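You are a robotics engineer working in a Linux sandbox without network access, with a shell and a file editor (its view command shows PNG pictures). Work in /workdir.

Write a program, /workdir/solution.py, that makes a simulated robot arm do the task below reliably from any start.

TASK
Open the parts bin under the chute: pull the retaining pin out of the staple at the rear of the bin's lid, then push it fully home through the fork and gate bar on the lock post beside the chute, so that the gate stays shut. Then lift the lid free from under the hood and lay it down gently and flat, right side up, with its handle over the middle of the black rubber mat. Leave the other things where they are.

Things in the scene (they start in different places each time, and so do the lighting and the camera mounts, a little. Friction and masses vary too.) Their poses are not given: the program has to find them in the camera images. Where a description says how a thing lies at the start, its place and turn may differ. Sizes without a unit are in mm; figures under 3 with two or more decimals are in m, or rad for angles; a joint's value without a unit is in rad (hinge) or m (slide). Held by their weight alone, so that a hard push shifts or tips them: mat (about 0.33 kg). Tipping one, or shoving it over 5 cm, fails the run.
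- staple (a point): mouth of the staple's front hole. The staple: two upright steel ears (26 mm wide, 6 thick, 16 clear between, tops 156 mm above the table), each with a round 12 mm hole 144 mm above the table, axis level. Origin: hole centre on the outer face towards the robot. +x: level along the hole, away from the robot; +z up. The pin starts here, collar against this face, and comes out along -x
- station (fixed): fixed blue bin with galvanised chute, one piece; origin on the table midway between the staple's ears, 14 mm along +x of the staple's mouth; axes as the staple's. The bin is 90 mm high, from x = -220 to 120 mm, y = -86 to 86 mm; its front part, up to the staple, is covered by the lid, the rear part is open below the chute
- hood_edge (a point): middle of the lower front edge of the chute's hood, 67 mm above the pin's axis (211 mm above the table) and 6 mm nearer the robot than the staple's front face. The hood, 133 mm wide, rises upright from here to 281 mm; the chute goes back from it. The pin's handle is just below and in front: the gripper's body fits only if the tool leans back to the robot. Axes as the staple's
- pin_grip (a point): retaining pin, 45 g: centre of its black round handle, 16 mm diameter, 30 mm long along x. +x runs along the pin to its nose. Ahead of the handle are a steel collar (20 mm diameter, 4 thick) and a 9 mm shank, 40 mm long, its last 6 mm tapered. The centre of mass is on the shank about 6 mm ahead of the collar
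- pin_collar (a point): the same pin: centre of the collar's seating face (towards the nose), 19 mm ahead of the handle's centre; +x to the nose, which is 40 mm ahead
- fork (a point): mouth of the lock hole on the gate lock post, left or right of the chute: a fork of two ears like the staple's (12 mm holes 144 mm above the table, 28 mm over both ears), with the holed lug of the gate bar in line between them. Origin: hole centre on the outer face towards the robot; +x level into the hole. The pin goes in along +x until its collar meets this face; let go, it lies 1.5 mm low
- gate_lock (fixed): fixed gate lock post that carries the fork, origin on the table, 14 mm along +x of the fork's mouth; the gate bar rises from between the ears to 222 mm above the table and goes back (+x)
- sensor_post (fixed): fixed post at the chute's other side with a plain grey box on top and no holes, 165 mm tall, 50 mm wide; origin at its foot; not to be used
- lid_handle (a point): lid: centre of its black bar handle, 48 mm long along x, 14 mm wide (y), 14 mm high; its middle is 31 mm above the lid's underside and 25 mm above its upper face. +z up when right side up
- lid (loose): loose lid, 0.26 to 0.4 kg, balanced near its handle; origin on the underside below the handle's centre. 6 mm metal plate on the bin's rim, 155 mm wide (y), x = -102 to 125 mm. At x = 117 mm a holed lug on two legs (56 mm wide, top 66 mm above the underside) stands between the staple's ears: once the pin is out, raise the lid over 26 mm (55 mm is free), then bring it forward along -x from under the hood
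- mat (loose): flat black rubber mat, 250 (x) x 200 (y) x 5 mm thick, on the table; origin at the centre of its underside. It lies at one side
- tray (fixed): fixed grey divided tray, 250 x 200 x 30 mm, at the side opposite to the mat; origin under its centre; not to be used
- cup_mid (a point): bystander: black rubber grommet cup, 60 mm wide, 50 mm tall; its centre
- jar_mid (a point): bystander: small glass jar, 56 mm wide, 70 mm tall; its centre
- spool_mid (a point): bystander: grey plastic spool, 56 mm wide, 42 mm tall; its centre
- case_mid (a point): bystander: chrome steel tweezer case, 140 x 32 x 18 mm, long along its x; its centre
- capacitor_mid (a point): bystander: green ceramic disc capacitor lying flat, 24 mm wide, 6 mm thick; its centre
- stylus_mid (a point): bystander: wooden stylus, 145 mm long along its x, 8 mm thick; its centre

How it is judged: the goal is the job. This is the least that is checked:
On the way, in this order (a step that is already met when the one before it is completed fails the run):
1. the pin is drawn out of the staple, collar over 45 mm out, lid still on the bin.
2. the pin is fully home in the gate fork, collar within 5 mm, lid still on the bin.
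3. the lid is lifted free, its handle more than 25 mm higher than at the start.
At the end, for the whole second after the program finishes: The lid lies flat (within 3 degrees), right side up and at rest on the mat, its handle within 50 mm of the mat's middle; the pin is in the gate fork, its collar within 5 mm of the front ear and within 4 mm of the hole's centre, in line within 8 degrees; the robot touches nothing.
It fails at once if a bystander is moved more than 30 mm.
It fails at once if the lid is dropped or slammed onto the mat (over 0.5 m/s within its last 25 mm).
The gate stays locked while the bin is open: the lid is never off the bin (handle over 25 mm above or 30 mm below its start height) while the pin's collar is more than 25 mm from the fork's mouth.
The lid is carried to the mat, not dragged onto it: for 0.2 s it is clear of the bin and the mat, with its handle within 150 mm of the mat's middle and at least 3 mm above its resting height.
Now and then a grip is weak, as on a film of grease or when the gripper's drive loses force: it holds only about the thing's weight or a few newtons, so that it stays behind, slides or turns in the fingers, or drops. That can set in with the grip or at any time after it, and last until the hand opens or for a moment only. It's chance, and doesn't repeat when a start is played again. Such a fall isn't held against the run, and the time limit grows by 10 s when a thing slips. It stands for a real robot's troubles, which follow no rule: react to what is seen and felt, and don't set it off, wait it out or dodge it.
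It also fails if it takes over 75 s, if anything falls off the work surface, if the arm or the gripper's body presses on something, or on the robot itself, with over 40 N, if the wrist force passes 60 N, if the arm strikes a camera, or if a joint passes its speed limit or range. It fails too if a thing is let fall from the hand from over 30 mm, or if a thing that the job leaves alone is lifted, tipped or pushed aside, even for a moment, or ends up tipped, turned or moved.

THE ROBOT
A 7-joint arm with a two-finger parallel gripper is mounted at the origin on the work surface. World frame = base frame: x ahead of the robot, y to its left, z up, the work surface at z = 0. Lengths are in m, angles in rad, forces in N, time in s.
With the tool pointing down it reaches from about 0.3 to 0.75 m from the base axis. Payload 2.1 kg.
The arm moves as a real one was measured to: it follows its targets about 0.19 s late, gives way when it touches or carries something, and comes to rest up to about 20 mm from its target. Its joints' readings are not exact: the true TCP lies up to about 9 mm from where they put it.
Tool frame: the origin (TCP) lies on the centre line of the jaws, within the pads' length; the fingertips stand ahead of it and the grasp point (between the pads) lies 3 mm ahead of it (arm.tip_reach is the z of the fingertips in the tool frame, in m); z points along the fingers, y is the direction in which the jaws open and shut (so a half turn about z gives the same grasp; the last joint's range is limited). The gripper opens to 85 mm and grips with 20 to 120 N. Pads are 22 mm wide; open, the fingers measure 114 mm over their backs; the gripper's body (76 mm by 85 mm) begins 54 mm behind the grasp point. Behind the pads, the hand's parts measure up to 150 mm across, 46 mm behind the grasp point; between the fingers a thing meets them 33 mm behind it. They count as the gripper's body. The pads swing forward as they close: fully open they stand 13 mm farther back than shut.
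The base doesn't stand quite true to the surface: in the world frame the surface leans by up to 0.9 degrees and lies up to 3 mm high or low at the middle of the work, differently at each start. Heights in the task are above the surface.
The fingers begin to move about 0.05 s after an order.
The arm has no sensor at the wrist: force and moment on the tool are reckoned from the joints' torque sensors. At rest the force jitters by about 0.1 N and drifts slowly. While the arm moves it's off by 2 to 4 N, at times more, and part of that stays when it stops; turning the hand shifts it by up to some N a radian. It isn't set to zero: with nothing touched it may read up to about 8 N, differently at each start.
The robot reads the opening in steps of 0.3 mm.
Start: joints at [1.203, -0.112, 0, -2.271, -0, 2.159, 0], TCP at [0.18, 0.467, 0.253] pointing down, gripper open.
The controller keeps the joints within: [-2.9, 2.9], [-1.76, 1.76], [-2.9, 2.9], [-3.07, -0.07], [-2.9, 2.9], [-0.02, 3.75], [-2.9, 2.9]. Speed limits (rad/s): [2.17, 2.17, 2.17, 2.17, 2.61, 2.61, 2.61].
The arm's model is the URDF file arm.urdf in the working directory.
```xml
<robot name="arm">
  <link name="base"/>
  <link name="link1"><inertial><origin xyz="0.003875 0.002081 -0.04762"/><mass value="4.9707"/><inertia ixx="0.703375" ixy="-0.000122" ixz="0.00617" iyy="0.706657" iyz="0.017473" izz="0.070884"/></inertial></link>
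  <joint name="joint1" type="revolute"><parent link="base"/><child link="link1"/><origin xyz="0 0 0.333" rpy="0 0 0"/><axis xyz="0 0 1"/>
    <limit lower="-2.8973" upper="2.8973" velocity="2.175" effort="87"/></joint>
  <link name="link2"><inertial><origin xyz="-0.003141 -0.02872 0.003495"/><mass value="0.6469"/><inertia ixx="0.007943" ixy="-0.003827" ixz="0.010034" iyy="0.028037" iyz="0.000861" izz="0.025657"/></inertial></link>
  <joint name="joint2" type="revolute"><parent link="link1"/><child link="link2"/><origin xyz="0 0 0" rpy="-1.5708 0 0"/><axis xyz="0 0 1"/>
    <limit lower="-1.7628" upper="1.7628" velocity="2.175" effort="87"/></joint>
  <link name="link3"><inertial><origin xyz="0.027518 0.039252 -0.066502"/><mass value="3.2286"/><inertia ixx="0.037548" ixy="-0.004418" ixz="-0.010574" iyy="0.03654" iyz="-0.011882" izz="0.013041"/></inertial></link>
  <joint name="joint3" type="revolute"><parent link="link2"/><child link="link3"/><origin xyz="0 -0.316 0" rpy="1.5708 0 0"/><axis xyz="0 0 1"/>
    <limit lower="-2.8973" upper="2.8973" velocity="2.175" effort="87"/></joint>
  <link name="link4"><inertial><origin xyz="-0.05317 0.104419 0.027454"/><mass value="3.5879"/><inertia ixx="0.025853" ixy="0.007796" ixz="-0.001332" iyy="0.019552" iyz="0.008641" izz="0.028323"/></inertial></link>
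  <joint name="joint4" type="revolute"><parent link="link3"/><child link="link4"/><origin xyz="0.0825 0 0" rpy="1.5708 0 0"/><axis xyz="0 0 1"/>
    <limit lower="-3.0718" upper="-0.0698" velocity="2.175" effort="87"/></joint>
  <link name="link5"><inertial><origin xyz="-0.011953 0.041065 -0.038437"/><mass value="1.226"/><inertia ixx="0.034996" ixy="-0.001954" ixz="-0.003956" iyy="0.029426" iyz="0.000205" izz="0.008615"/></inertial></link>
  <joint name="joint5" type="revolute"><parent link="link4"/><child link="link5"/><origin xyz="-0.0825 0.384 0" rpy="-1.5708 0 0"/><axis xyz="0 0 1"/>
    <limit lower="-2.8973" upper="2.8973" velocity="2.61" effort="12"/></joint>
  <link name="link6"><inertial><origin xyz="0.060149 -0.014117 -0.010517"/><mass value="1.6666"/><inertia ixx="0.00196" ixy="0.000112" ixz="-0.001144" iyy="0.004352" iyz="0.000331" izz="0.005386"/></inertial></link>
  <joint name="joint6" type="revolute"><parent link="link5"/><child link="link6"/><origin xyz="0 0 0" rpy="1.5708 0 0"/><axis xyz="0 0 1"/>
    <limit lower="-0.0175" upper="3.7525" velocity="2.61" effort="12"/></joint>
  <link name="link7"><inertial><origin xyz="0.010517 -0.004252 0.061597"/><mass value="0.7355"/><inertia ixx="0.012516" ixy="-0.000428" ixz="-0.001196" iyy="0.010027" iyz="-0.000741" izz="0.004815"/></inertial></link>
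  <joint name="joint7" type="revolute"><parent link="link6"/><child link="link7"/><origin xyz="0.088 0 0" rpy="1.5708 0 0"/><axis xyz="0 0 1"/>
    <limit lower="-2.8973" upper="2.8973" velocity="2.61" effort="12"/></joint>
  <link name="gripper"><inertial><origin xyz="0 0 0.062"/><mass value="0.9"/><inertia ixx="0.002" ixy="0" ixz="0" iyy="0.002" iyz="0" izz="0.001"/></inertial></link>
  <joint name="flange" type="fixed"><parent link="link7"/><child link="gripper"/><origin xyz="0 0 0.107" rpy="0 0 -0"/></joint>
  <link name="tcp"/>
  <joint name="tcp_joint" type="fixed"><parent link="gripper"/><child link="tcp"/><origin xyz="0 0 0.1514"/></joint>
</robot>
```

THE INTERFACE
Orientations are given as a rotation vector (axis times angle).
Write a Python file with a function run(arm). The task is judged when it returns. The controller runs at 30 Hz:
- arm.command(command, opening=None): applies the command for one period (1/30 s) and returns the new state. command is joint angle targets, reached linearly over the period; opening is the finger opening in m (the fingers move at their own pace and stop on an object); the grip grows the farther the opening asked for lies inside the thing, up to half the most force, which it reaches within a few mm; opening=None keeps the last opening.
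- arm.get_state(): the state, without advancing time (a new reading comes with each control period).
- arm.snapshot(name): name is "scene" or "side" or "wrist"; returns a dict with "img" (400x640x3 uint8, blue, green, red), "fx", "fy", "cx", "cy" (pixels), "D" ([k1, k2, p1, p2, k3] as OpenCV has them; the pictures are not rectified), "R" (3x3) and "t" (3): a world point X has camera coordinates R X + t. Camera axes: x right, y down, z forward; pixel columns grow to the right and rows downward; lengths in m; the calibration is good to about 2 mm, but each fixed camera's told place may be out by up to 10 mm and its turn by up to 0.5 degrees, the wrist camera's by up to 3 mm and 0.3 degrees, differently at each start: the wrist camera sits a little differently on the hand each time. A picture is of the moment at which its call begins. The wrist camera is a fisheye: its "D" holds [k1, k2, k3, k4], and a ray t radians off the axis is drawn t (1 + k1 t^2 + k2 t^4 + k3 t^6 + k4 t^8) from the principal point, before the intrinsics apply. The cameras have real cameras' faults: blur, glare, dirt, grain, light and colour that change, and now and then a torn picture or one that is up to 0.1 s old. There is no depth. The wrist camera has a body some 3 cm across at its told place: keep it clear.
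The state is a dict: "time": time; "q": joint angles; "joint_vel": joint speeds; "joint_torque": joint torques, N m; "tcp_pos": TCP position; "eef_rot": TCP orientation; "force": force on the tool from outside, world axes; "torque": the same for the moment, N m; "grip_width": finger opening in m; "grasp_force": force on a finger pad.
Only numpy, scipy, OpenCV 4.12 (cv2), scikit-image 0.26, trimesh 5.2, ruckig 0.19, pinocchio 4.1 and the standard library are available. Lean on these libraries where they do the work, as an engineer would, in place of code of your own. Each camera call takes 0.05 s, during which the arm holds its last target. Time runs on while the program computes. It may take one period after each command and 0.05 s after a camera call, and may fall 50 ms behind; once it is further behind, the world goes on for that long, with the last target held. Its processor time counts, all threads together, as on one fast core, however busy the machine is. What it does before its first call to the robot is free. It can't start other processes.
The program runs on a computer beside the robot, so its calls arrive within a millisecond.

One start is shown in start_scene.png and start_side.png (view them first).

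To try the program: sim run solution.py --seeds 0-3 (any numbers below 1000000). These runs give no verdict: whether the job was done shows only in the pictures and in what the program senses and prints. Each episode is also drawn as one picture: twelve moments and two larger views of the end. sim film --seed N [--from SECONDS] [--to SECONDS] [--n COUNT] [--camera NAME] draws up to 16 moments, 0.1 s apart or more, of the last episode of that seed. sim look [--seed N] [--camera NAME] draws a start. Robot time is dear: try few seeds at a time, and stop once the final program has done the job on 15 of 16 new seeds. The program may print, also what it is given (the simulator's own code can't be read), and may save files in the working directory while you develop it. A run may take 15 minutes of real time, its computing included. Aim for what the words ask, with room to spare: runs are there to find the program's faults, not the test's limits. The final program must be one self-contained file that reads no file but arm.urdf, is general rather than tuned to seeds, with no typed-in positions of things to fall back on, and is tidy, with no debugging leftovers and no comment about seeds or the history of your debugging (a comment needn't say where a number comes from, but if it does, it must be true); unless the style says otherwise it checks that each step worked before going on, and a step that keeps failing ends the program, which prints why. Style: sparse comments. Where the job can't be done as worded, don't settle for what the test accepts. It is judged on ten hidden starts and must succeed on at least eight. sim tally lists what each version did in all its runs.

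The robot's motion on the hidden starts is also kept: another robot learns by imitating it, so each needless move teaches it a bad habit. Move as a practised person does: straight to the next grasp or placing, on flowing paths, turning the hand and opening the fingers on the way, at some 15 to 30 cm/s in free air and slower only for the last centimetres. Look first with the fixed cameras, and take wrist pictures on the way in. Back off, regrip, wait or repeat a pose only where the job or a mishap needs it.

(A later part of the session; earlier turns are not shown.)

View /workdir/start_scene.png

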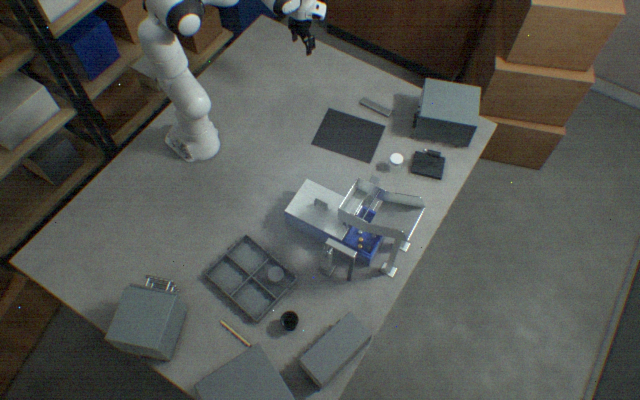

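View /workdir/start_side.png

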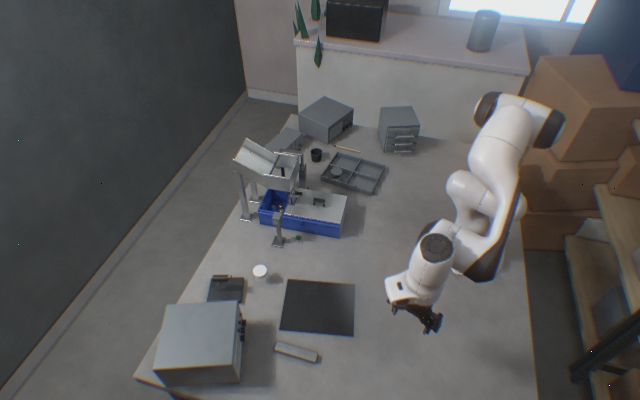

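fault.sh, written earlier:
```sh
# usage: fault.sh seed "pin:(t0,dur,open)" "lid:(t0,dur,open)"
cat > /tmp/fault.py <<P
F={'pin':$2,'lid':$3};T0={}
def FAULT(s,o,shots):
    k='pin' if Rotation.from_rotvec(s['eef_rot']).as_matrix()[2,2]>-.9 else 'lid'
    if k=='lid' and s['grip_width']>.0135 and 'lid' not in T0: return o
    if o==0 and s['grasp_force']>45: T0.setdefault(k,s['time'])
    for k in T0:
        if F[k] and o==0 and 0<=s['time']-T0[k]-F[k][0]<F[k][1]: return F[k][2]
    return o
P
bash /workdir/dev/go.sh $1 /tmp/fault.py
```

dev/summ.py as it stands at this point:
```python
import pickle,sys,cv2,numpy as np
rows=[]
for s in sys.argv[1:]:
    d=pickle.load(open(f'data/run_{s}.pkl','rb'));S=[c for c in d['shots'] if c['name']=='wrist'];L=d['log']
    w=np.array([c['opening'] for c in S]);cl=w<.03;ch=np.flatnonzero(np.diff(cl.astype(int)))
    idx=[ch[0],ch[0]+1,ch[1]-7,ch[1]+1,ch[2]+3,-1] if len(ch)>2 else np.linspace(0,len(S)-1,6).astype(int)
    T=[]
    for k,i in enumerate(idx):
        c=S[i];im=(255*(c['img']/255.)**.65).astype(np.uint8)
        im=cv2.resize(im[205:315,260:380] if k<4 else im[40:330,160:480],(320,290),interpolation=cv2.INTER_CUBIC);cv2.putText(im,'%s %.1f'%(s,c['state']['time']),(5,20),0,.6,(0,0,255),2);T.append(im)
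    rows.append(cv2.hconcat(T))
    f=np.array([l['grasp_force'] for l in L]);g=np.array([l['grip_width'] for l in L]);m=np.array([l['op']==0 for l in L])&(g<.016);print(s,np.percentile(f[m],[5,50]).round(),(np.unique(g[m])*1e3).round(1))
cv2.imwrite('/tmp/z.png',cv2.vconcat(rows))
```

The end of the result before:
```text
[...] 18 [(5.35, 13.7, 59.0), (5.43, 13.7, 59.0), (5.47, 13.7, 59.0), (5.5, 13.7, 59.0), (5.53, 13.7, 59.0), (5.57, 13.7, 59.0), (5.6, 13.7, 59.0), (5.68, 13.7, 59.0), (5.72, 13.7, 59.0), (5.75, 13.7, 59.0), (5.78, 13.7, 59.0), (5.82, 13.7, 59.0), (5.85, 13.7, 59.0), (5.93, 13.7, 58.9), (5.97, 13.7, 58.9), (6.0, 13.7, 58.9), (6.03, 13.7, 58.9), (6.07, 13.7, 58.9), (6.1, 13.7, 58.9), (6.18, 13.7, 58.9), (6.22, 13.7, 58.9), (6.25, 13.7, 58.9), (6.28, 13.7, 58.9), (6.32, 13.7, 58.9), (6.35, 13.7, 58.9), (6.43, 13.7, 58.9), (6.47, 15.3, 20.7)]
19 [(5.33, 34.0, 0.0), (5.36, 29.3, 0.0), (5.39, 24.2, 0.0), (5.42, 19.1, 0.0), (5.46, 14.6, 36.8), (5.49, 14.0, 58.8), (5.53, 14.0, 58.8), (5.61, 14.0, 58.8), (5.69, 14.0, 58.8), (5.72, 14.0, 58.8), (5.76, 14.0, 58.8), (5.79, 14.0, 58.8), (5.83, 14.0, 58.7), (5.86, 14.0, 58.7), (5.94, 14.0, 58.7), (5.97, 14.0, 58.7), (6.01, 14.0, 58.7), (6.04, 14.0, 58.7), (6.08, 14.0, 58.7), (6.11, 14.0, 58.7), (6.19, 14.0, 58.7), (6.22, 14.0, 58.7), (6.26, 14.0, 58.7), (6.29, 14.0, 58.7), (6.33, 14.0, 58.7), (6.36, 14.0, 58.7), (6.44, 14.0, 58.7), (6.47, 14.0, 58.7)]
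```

```bash
cd /workdir && bash dev/fault.sh 24 "(1.1,.5,.0159)" "(1.2,.5,.0139)"; python - <<'P'
import pickle,numpy as np
L=pickle.load(open(f'/workdir/data/run_24.pkl','rb'))['log']
print([(round(x['time'],2),round(x['grip_width']*1e3,1),round(x['grasp_force'],1)) for x in L if 0<x['grasp_force']<50])
P
```

```text
seed 24: ran (44.3 s, 3.05 s of it while the program computed)
  peaks (forces smoothed over 0.04 s; joint_speed as a share of its limit): {'wrist_N': 14.1, 'joint_speed': 0.39}
  printed:
      6.6 notice (True, array([4.2, 1.8, 3. ]), np.float64(0.57))
      7.9 notice (True, array([4.2, 1.8, 3. ]), np.float64(0.57))
    The pin missed the hole.
      9.3 notice (True, array([4.2, 1.7, 3. ]), np.float64(0.57))
    The pin missed the hole.
      10.3 notice (True, array([4.2, 1.7, 3. ]), np.float64(0.57))
      10.5 notice (False, array([5.4, 1.8, 3.2]), np.float64(0.66))
      10.7 notice (False, array([5.4, 1.7, 3.2]), np.float64(0.66))
      10.9 notice (False, array([5.4, 1.7, 3.2]), np.float64(0.66))
      11.2 notice (False, array([5.4, 1.7, 3.2]), np.float64(0.66))
    The pin missed the hole.
      11.4 notice (False, array([5.4, 1.7, 3.2]), np.float64(0.66))
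      11.7 notice (False, array([5.4, 1.7, 3.2]), np.float64(0.66))
      11.9 notice (False, array([5.4, 1.7, 3.2]), np.float64(0.66))
      12.2 notice (False, array([5.4, 1.7, 3.2]), np.float64(0.66))
      12.3 notice (False, array([5.4, 1.7, 3.2]), np.float64(0.66))
      12.5 notice (False, array([5.4, 1.7, 3.2]), np.float64(0.66))
      12.8 notice (False, array([5.4, 1.7, 3.2]), np.float64(0.66))
    The pin missed the hole.
      13.0 notice (False, array([5.4, 1.7, 3.2]), np.float64(0.66))
      13.2 notice (False, array([5.4, 1.8, 3.2]), np.float64(0.66))
      13.5 notice (False, array([5.4, 1.8, 3.2]), np.float64(0.66))
      13.7 notice (False, array([5.4, 1.8, 3.2]), np.float64(0.66))
      13.9 notice (False, array([5.4, 1.8, 3.2]), np.float64(0.66))
      14.1 notice (False, array([5.4, 1.8, 3.2]), np.float64(0.66))
      14.4 notice (False, array([5.4, 1.8, 3.2]), np.float64(0.66))
    The pin missed the hole.
      14.6 notice (False, array([5.4, 1.8, 3.2]), np.float64(0.66))
      14.9 notice (False, array([5.4, 1.8, 3.2]), np.float64(0.66))
      15.1 notice (False, array([5.4, 1.8, 3.2]), np.float64(0.66))
      15.4 notice (False, array([5.4, 1.8, 3.2]), np.float64(0.66))
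      15.5 notice (False, array([5.4, 1.8, 3.2]), np.float64(0.66))
      15.8 notice (False, array([5.4, 1.8, 3.2]), np.float64(0.66))
      16.0 notice (False, array([5.4, 1.8, 3.2]), np.float64(0.66))
    The pin missed the hole.
    Mishap: the pin does not go into the fork.
      19.1 put_pin_down 
      28.4 find_pin (array([-173.5,  -34.4,  110.8]), array([ 0.4,  9.3, -2.6]), None)
      30.9 regrip_pin 
      35.1 insert_pin ('out 0.5', array([2.2, 2.3, 2. , 1.8, 2. , 2. , 2. , 2. , 2. ]))
      42.9 lid_on_mat (array([-0.2,  0.5, 35.2]), np.True_)
    Done: the pin is in the fork and the lid is on the mat.
1 run
[(4.88, 19.1, 0.0), (4.91, 14.6, 36.5), (6.17, 14.9, 21.6), (6.21, 15.9, 5.4), (6.24, 15.9, 1.3), (6.28, 15.9, 1.2), (6.31, 15.9, 1.2), (6.39, 15.9, 1.2), (6.42, 15.9, 1.2), (6.46, 15.9, 1.2), (6.49, 15.9, 1.2), (6.53, 15.9, 1.2), (6.56, 15.9, 1.2), (6.64, 15.9, 1.2), (6.67, 14.9, 28.0), (7.54, 14.9, 21.5), (7.58, 15.6, 6.8), (19.12, 15.3, 19.6), (30.82, 16.2, 1.5), (35.12, 14.9, 20.8), (37.88, 19.1, 0.9), (37.91, 14.3, 0.2), (39.21, 13.7, 21.6), (39.24, 14.0, 5.4), (39.27, 14.0, 4.0), (39.31, 14.0, 3.8), (39.39, 14.0, 3.8), (39.42, 14.0, 3.8), (39.46, 14.0, 3.8), (39.49, 14.0, 3.8), (39.52, 14.0, 3.8), (39.56, 14.0, 3.8), (39.64, 14.0, 3.8), (39.67, 14.0, 3.8), (39.71, 13.0, 46.2), (41.84, 14.0, 3.1)]
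```

```bash
cd /workdir && cat dev/sheet.py; sim film --seed 24 --from 5.8 --to 9.5 --n 12 --camera wrist; sim film --seed 24 --from 5.8 --to 20 --n 16 --camera side; python dev/sheet.py 24 5 11 z
```

```text
import pickle,sys,cv2,numpy as np
S=[c for c in pickle.load(open(f'data/run_{sys.argv[1]}.pkl','rb'))['shots'] if c['name']=='wrist' and float(sys.argv[2])<=c['state']['time']<=float(sys.argv[3])]
S=[S[i] for i in np.unique(np.linspace(0,len(S)-1,12).round().astype(int))];T=[]
z=len(sys.argv)>4
for c in S:
    im=(255*(c['img']/255.)**.65).astype(np.uint8)
    im=cv2.resize(im[200:320,260:380],None,fx=4,fy=4,interpolation=cv2.INTER_CUBIC) if z else im
    cv2.putText(im,'%.2f'%c['state']['time'],(5,20),0,.7,(0,0,255),2);T.append(im)
n=4 if z else 3
T+=[T[0]*0]*(-len(T)%n)
cv2.imwrite('/tmp/s%s.png'%('z' if z else ''),cv2.vconcat([cv2.hconcat(T[i:i+n]) for i in range(0,len(T),n)]))
picture: /workdir/pics/part_1_24.png
picture: /workdir/pics/part_2_24.png
```

View /tmp/sz.png

View /workdir/pics/part_2_24.png

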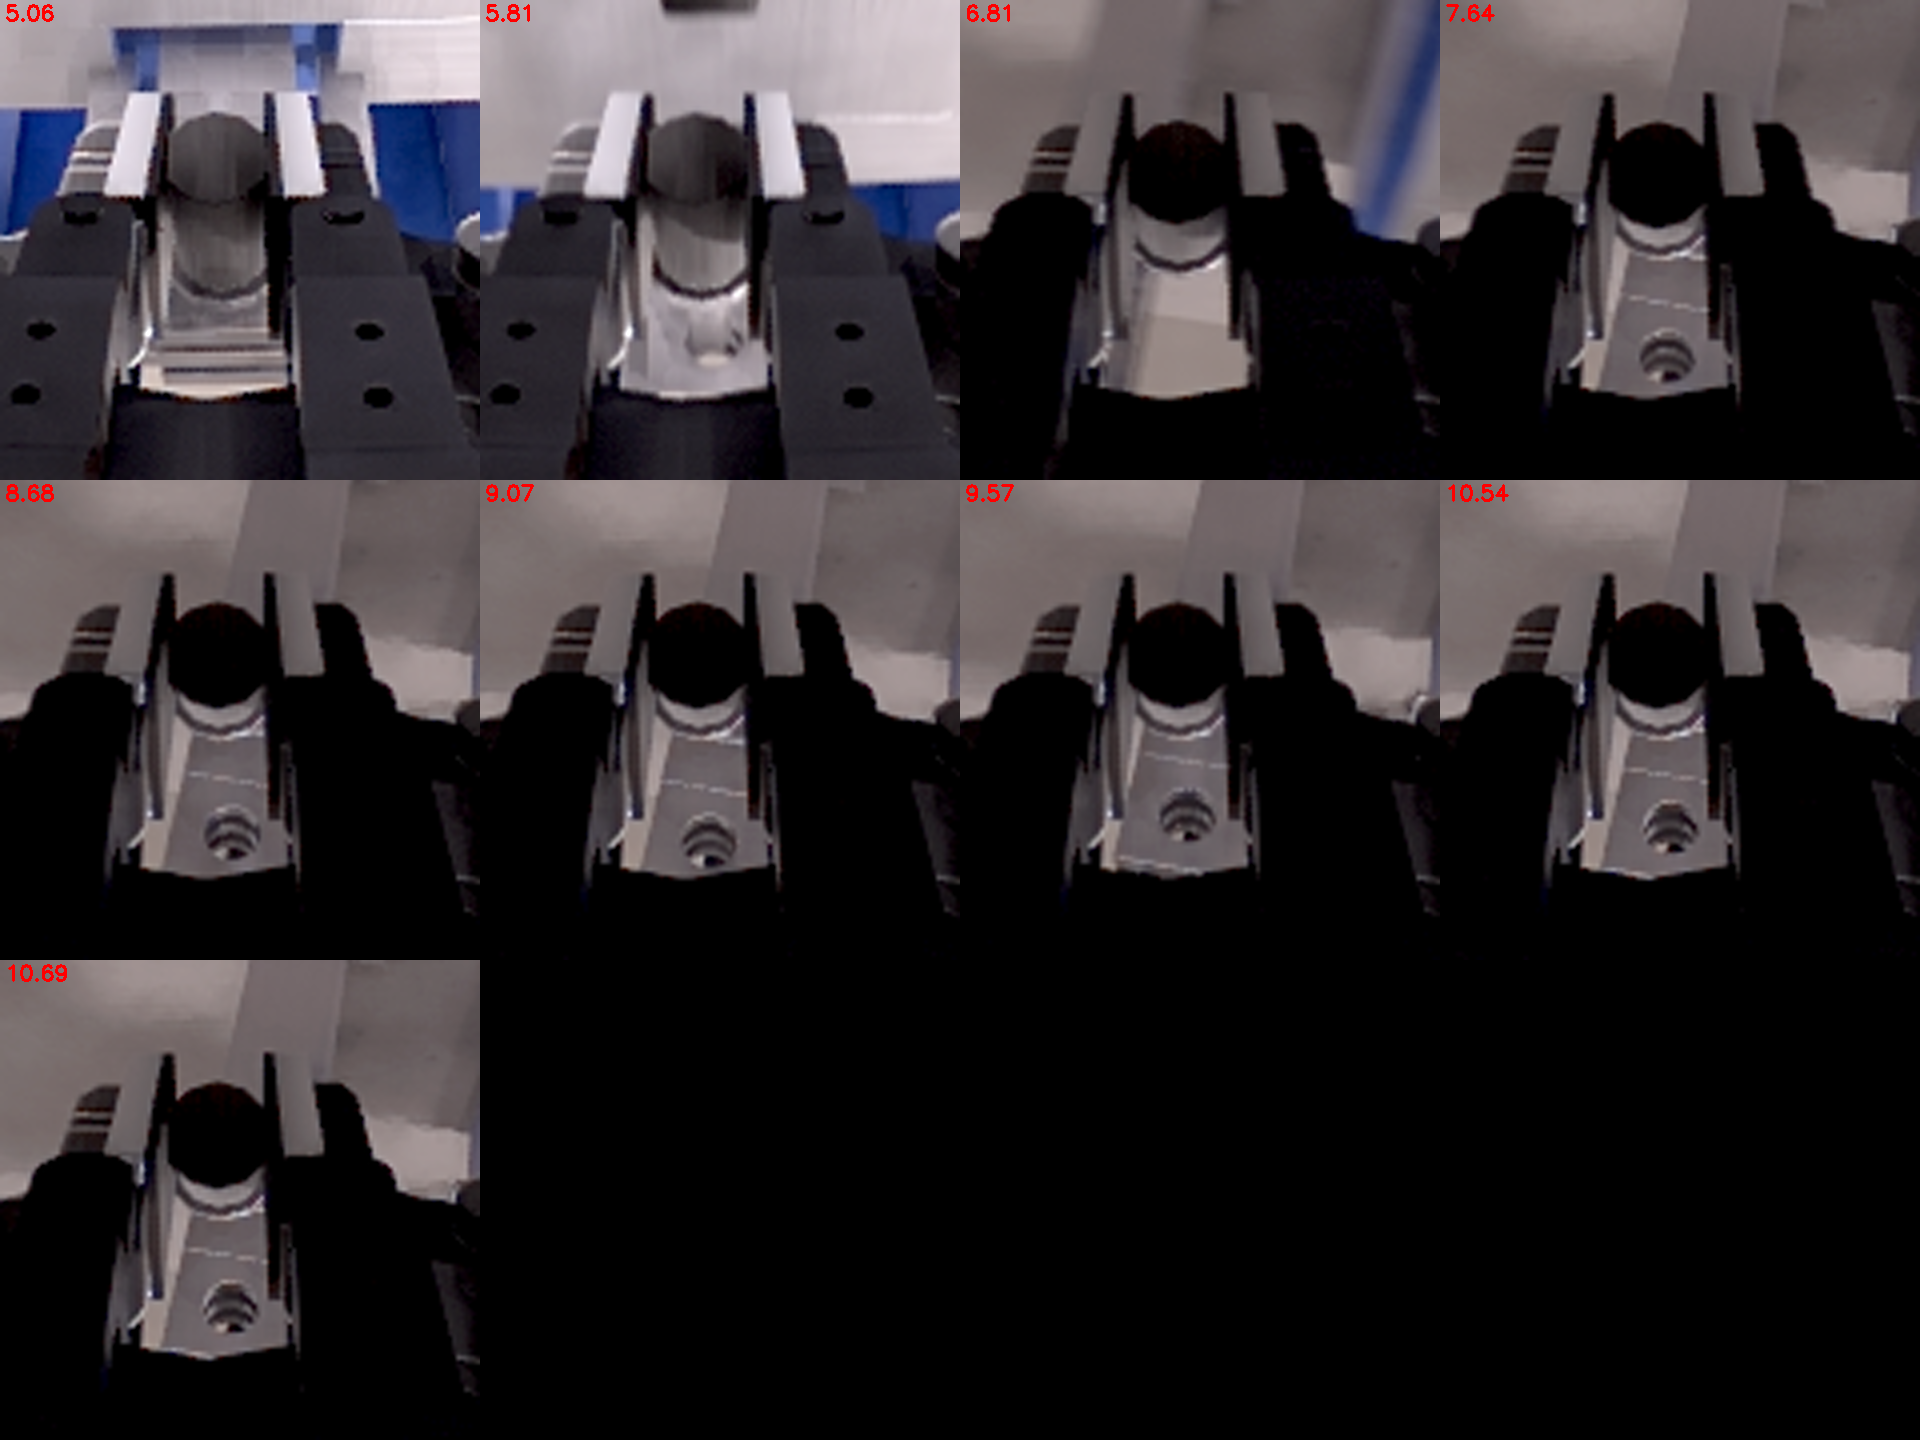

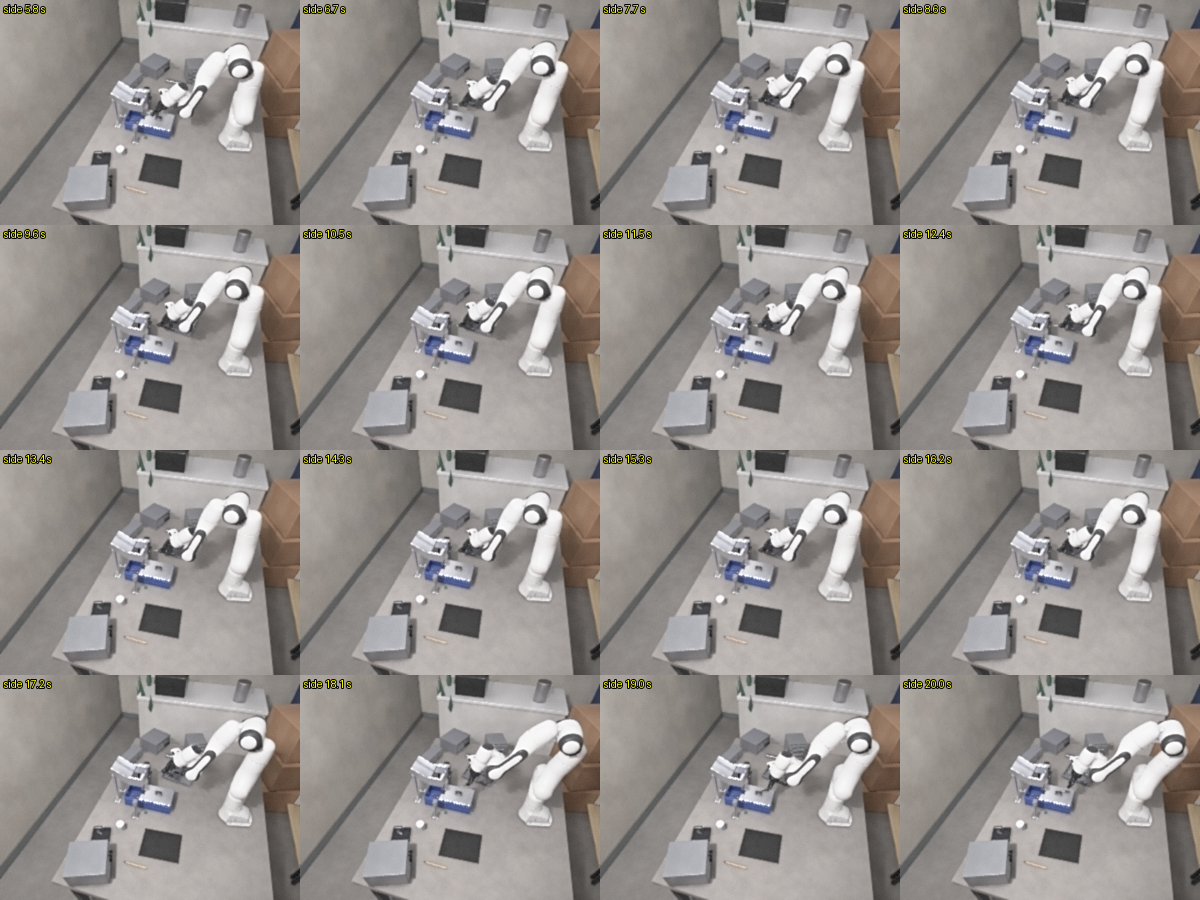

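```bash
cd /workdir && cat > dev/t9.py <<'P'
import pickle,time,sys,glob
exec(open('solution.py').read())
np.set_printoptions(precision=2,suppress=True,linewidth=220)
for s in sys.argv[1:]:
    D=pickle.load(open(f'data/run_{s}.pkl','rb'));S=D['shots'];j=Job.__new__(Job);j.tracker=tr=Tracker(find_station(S[:2]));j.held=None;H=[None]
    if s=='24': print([(round(x['time'],2),round(x['grip_width']*1e3,1),round(x['grasp_force']),x['force'].round(0).tolist()) for x in D['log'] if 7.4<x['time']<7.9])
    for c in S[2:]:
        c['edges']=edge_image(c['img']);H[0]=c['hand']
        if c['opening']<.03: tr.parts.discard(PIN)
        elif j.held is not None: break
        tr.update(c)
        if c['opening']<.03:
            if j.held is None:
                th=Thing(PIN_HELD,PIN_HOME,parent=tr.frame);g=between_pads(th.at(*th.pose(),lambda:H[0]));seen,sh=g.fit(c,[.0007, .002, .0005, 0, .01, 0],held=True);j.held=between_pads(seen)
            a,sa=j.held.fit(c,[.003,.0015,.001,0,.08,0],held=True);t=time.process_time()
            b,sb=j.search_hand(c,np.arange(-.012,.013,.003),np.arange(-.006,.005,.002),np.arange(-.3,1.2,.1),[.002,.0003,.001,0,.05,0])
            print(s,'%.2f'%c['state']['time'],*['| %.2f %s %.2f sh%.1f'%(f,p.origin*1e3,lean_of(p),shift_between(p,j.held,.059)*1e3) for p,f in((a,sa),(b,sb))],round(time.process_time()-t,3))
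P
python dev/t9.py 24 23 7 12
```

```text
[(7.47, 13.7, 60, [-0.0, 1.0, -0.0]), (7.51, 13.7, 60, [-0.0, 1.0, -0.0]), (7.54, 14.9, 22, [-0.0, 1.0, 0.0]), (7.58, 15.6, 7, [-1.0, 0.0, 0.0]), (7.61, 13.7, 64, [-0.0, 0.0, 0.0]), (7.64, 13.7, 61, [-1.0, 1.0, -1.0]), (7.72, 13.7, 61, [-1.0, -1.0, -0.0]), (7.76, 13.7, 61, [-1.0, 2.0, -1.0]), (7.79, 13.7, 61, [-1.0, 1.0, 0.0]), (7.83, 13.7, 61, [-1.0, 1.0, -0.0]), (7.86, 13.7, 61, [-1.0, 1.0, 0.0]), (7.89, 13.7, 61, [0.0, -0.0, -0.0])]
24 4.97 | 0.82 [4.35 1.68 2.85] 0.56 sh0.9 | 0.91 [ 8.62  1.59 10.87] 0.47 sh8.1 0.02
24 5.06 | 0.82 [4.42 1.68 2.86] 0.56 sh0.9 | 0.91 [ 8.65  1.6  10.87] 0.47 sh8.1 0.022
24 5.81 | 0.77 [4.43 1.81 2.95] 0.57 sh0.7 | 0.77 [2.74 1.66 1.45] 0.68 sh6.1 0.017
24 6.81 | 0.64 [5.5  1.78 3.16] 0.63 sh2.9 | 0.95 [ 5.89  1.67 10.81] 0.85 sh22.2 0.028
24 7.64 | 0.91 [5.8  1.72 3.19] 0.63 sh2.9 | 0.77 [3.72 1.59 9.26] 0.96 sh27.8 0.048
24 8.68 | 0.86 [5.56 1.77 3.21] 0.65 sh4.0 | 0.77 [3.78 1.58 9.23] 0.96 sh27.6 0.013
24 9.07 | 0.77 [5.99 1.62 3.25] 0.63 sh2.8 | 0.77 [-2.08  1.63  1.14] 1.16 sh38.0 0.012
24 9.57 | 0.64 [6.26 1.54 3.36] 0.61 sh2.5 | 0.77 [-2.1   1.63  1.14] 1.16 sh38.1 0.011
24 10.54 | 0.86 [5.33 1.82 3.2 ] 0.66 sh4.9 | 0.82 [3.79 1.59 9.2 ] 0.96 sh27.5 0.011
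24 10.69 | 0.82 [5.24 1.76 3.13] 0.67 sh5.0 | 0.86 [ 5.29  1.62 11.26] 0.92 sh26.4 0.011
24 11.41 | 0.68 [6.48 1.6  3.33] 0.60 sh2.3 | 0.77 [-2.1   1.63  1.24] 1.16 sh38.0 0.011
24 12.16 | 0.91 [5.78 1.81 3.21] 0.63 sh3.0 | 0.91 [ 5.26  1.62 11.2 ] 0.92 sh26.2 0.011
24 12.28 | 0.86 [5.62 1.74 3.19] 0.64 sh3.5 | 0.82 [3.76 1.6  9.2 ] 0.96 sh27.5 0.011
24 13.24 | 0.91 [5.23 1.74 3.3 ] 0.67 sh5.7 | 0.77 [-2.13  1.63  1.17] 1.16 sh38.3 0.012
24 13.74 | 0.91 [4.78 1.78 3.19] 0.70 sh7.4 | 0.82 [-2.11  1.64  1.04] 1.16 sh37.9 0.011
24 13.89 | 0.86 [4.7  1.76 3.21] 0.71 sh7.7 | 0.77 [3.69 1.61 9.18] 0.96 sh27.8 0.011
24 14.14 | 0.59 [6.28 1.58 3.34] 0.61 sh2.4 | 0.82 [-2.09  1.62  1.13] 1.16 sh38.0 0.011
24 15.14 | 0.73 [5.02 1.69 3.09] 0.68 sh5.8 | 0.95 [ 5.91  1.66 10.94] 0.88 sh23.5 0.012
24 15.39 | 0.82 [4.88 1.71 3.16] 0.69 sh6.8 | 0.77 [3.67 1.61 9.25] 0.96 sh28.0 0.011
24 15.54 | 0.77 [4.9  1.71 3.16] 0.69 sh6.6 | 0.82 [0.93 1.52 1.26] 0.98 sh25.1 0.011
24 16.04 | 0.73 [5.46 1.58 3.15] 0.65 sh4.2 | 0.77 [3.71 1.6  9.26] 0.96 sh27.9 0.011
23 4.66 | 0.86 [4.85 0.87 3.37] 0.55 sh1.4 | 0.86 [6.54 0.88 6.54] 0.50 sh4.1 0.023
23 4.74 | 0.86 [4.85 0.88 3.38] 0.55 sh1.4 | 0.91 [6.53 0.89 6.54] 0.50 sh4.1 0.023
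23 4.99 | 0.82 [4.84 0.85 3.35] 0.55 sh1.2 | 0.91 [ 9.39  0.86 11.2 ] 0.48 sh8.2 0.023
23 5.24 | 0.77 [5.04 0.87 3.4 ] 0.56 sh0.7 | 0.77 [4.95 0.92 3.26] 0.56 sh0.6 0.023
23 5.49 | 0.77 [5.09 0.82 3.45] 0.56 sh0.7 | 0.82 [8.39 0.93 9.52] 0.53 sh6.7 0.017
23 5.74 | 0.73 [5.08 0.65 3.34] 0.56 sh0.9 | 0.86 [6.58 0.89 6.69] 0.49 sh4.4 0.02
23 5.99 | 0.86 [4.97 0.64 3.31] 0.55 sh1.2 | 0.91 [ 9.89  0.87 12.9 ] 0.44 sh9.5 0.019
23 6.24 | 0.86 [4.94 0.73 3.38] 0.54 sh1.7 | 0.82 [ 9.03  0.86 12.89] 0.56 sh10.4 0.011
23 6.49 | 0.95 [4.79 0.72 3.4 ] 0.53 sh2.1 | 0.91 [ 9.09  0.83 12.95] 0.56 sh10.4 0.011
23 6.74 | 0.95 [4.89 0.79 3.4 ] 0.55 sh1.4 | 1.00 [6.43 0.89 6.28] 0.53 sh3.3 0.011
23 6.99 | 0.86 [4.91 0.75 3.43] 0.55 sh1.5 | 1.00 [ 9.1   0.78 12.95] 0.55 sh10.3 0.011
23 7.08 | 0.86 [4.93 0.77 3.45] 0.55 sh1.4 | 1.00 [ 9.09  0.78 12.94] 0.55 sh10.3 0.011
23 7.33 | 0.95 [4.91 0.76 3.47] 0.54 sh1.6 | 1.00 [ 9.1   0.78 12.96] 0.55 sh10.3 0.011
23 7.58 | 0.91 [4.95 0.78 3.42] 0.55 sh1.3 | 0.95 [ 9.14  0.77 12.98] 0.55 sh10.4 0.011
23 8.07 | 0.86 [4.93 0.83 3.42] 0.55 sh1.2 | 1.00 [6.49 0.89 6.33] 0.53 sh3.3 0.011
23 8.32 | 0.82 [4.85 0.85 3.4 ] 0.55 sh1.1 | 0.95 [6.83 0.9  4.79] 0.41 sh9.4 0.011
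23 8.57 | 0.91 [4.88 0.82 3.4 ] 0.55 sh1.3 | 0.95 [5.2  0.89 1.72] 0.43 sh9.8 0.011
23 8.82 | 0.82 [4.84 0.86 3.4 ] 0.54 sh1.6 | 0.91 [ 9.99  0.88 14.55] 0.52 sh11.3 0.011
7 4.98 | 0.64 [4.29 1.94 3.08] 0.59 sh0.7 | 0.73 [9.98 1.89 0.77] 0.96 sh17.4 0.053
7 5.23 | 0.64 [4.9  1.9  3.11] 0.53 sh2.8 | 0.64 [9.86 1.92 0.84] 0.96 sh17.4 0.056
7 5.48 | 0.64 [4.97 2.08 3.16] 0.54 sh2.5 | 0.64 [11.77  1.95  2.84] 0.98 sh19.0 0.025
7 5.73 | 0.64 [4.94 1.95 3.11] 0.53 sh3.1 | 0.59 [-5.59  1.81 -3.37] 1.16 sh39.0 0.024
7 5.98 | 0.45 [5.07 1.63 3.3 ] 0.52 sh3.3 | 0.64 [11.92  1.93  2.76] 0.99 sh19.3 0.012
7 6.23 | 0.59 [5.23 1.48 3.37] 0.54 sh2.6 | 0.86 [7.17 1.96 9.37] 1.69 sh63.1 0.01
7 6.48 | 0.68 [5.1  1.81 3.21] 0.52 sh3.6 | 0.82 [ 8.52  2.   12.43] 1.71 sh64.5 0.011
7 6.73 | 0.73 [5.1  1.83 3.22] 0.52 sh3.5 | 0.77 [ 8.64  1.97 12.05] 1.72 sh64.4 0.015
7 6.98 | 0.82 [5.03 1.82 3.37] 0.54 sh2.5 | 0.86 [ 6.61  1.95 10.13] 1.61 sh60.1 0.012
7 7.23 | 0.82 [5.15 1.67 3.35] 0.53 sh2.9 | 0.73 [15.51  1.97  7.85] 0.99 sh22.6 0.011
7 7.42 | 0.77 [5.09 1.65 3.31] 0.53 sh2.9 | 0.73 [15.5   1.98  7.88] 0.99 sh22.7 0.011
7 7.67 | 0.82 [5.18 1.63 3.37] 0.53 sh2.9 | 0.86 [5.24 1.98 7.11] 1.60 sh59.2 0.016
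7 7.92 | 0.86 [5.12 1.68 3.39] 0.53 sh2.7 | 0.73 [15.49  1.97  7.88] 0.98 sh22.6 0.012
7 8.17 | 0.91 [5.15 1.72 3.41] 0.53 sh2.7 | 0.73 [15.5   1.98  7.9 ] 0.99 sh22.8 0.011
7 8.42 | 0.73 [4.58 2.02 3.14] 0.55 sh1.7 | 0.77 [11.56  1.97  2.92] 0.97 sh18.8 0.01
7 8.67 | 0.91 [4.75 2.03 3.27] 0.56 sh1.2 | 0.86 [3.75 1.96 4.29] 1.59 sh58.6 0.011
12 4.67 | 0.68 [4.87 1.27 2.59] 0.55 sh1.1 | 0.77 [-5.26  1.27 -3.8 ] 1.16 sh39.4 0.022
12 4.75 | 0.64 [4.86 1.19 2.56] 0.56 sh1.0 | 0.77 [-2.73  1.35  2.56] 1.15 sh39.7 0.028
12 5.00 | 0.68 [4.9  1.13 2.57] 0.56 sh1.0 | 0.77 [-5.31  1.25 -3.75] 1.16 sh39.3 0.022
12 5.25 | 0.68 [5.03 1.19 2.66] 0.56 sh0.6 | 0.50 [ 2.1   1.49 -4.26] 0.74 sh8.6 0.018
12 5.50 | 0.64 [5.01 1.11 2.63] 0.56 sh0.7 | 0.77 [-5.23  1.3  -3.85] 1.16 sh39.3 0.022
12 5.75 | 0.59 [4.97 0.78 2.62] 0.56 sh1.0 | 0.82 [-5.31  1.31 -3.89] 1.16 sh39.3 0.018
12 6.00 | 0.64 [4.99 0.84 2.62] 0.56 sh0.9 | 0.68 [-0.35  1.29 -5.75] 0.75 sh11.6 0.022
12 6.25 | 0.55 [5.06 0.75 2.68] 0.57 sh0.8 | 0.73 [-5.35  1.3  -3.79] 1.16 sh39.2 0.015
12 6.50 | 0.68 [4.81 0.9  2.54] 0.56 sh0.9 | 0.73 [-1.46  1.31  5.77] 1.16 sh41.0 0.011
12 6.75 | 0.64 [4.9  0.86 2.59] 0.55 sh1.3 | 0.77 [-5.51  1.3  -3.79] 1.16 sh39.3 0.011
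12 7.00 | 0.59 [4.87 0.86 2.59] 0.55 sh1.2 | 0.73 [-5.48  1.31 -3.83] 1.16 sh39.5 0.012
12 7.08 | 0.59 [4.9  0.8  2.53] 0.55 sh1.3 | 0.77 [-2.94  1.29  2.31] 1.15 sh39.9 0.013
12 7.33 | 0.59 [4.9  0.79 2.59] 0.55 sh1.3 | 0.77 [-2.93  1.29  2.36] 1.15 sh39.9 0.011
12 7.58 | 0.59 [4.88 0.79 2.51] 0.55 sh1.3 | 0.73 [-2.91  1.25  2.36] 1.15 sh40.0 0.011
12 7.83 | 0.59 [4.89 0.81 2.55] 0.56 sh1.1 | 0.68 [ 1.27  1.28 -4.31] 0.65 sh6.7 0.012
12 8.08 | 0.55 [4.98 0.87 2.6 ] 0.55 sh1.3 | 0.59 [ 2.86  1.34 -1.26] 0.62 sh3.7 0.011
12 8.33 | 0.55 [4.9  0.87 2.55] 0.55 sh1.5 | 0.68 [-5.48  1.28 -3.61] 1.16 sh39.4 0.01
```

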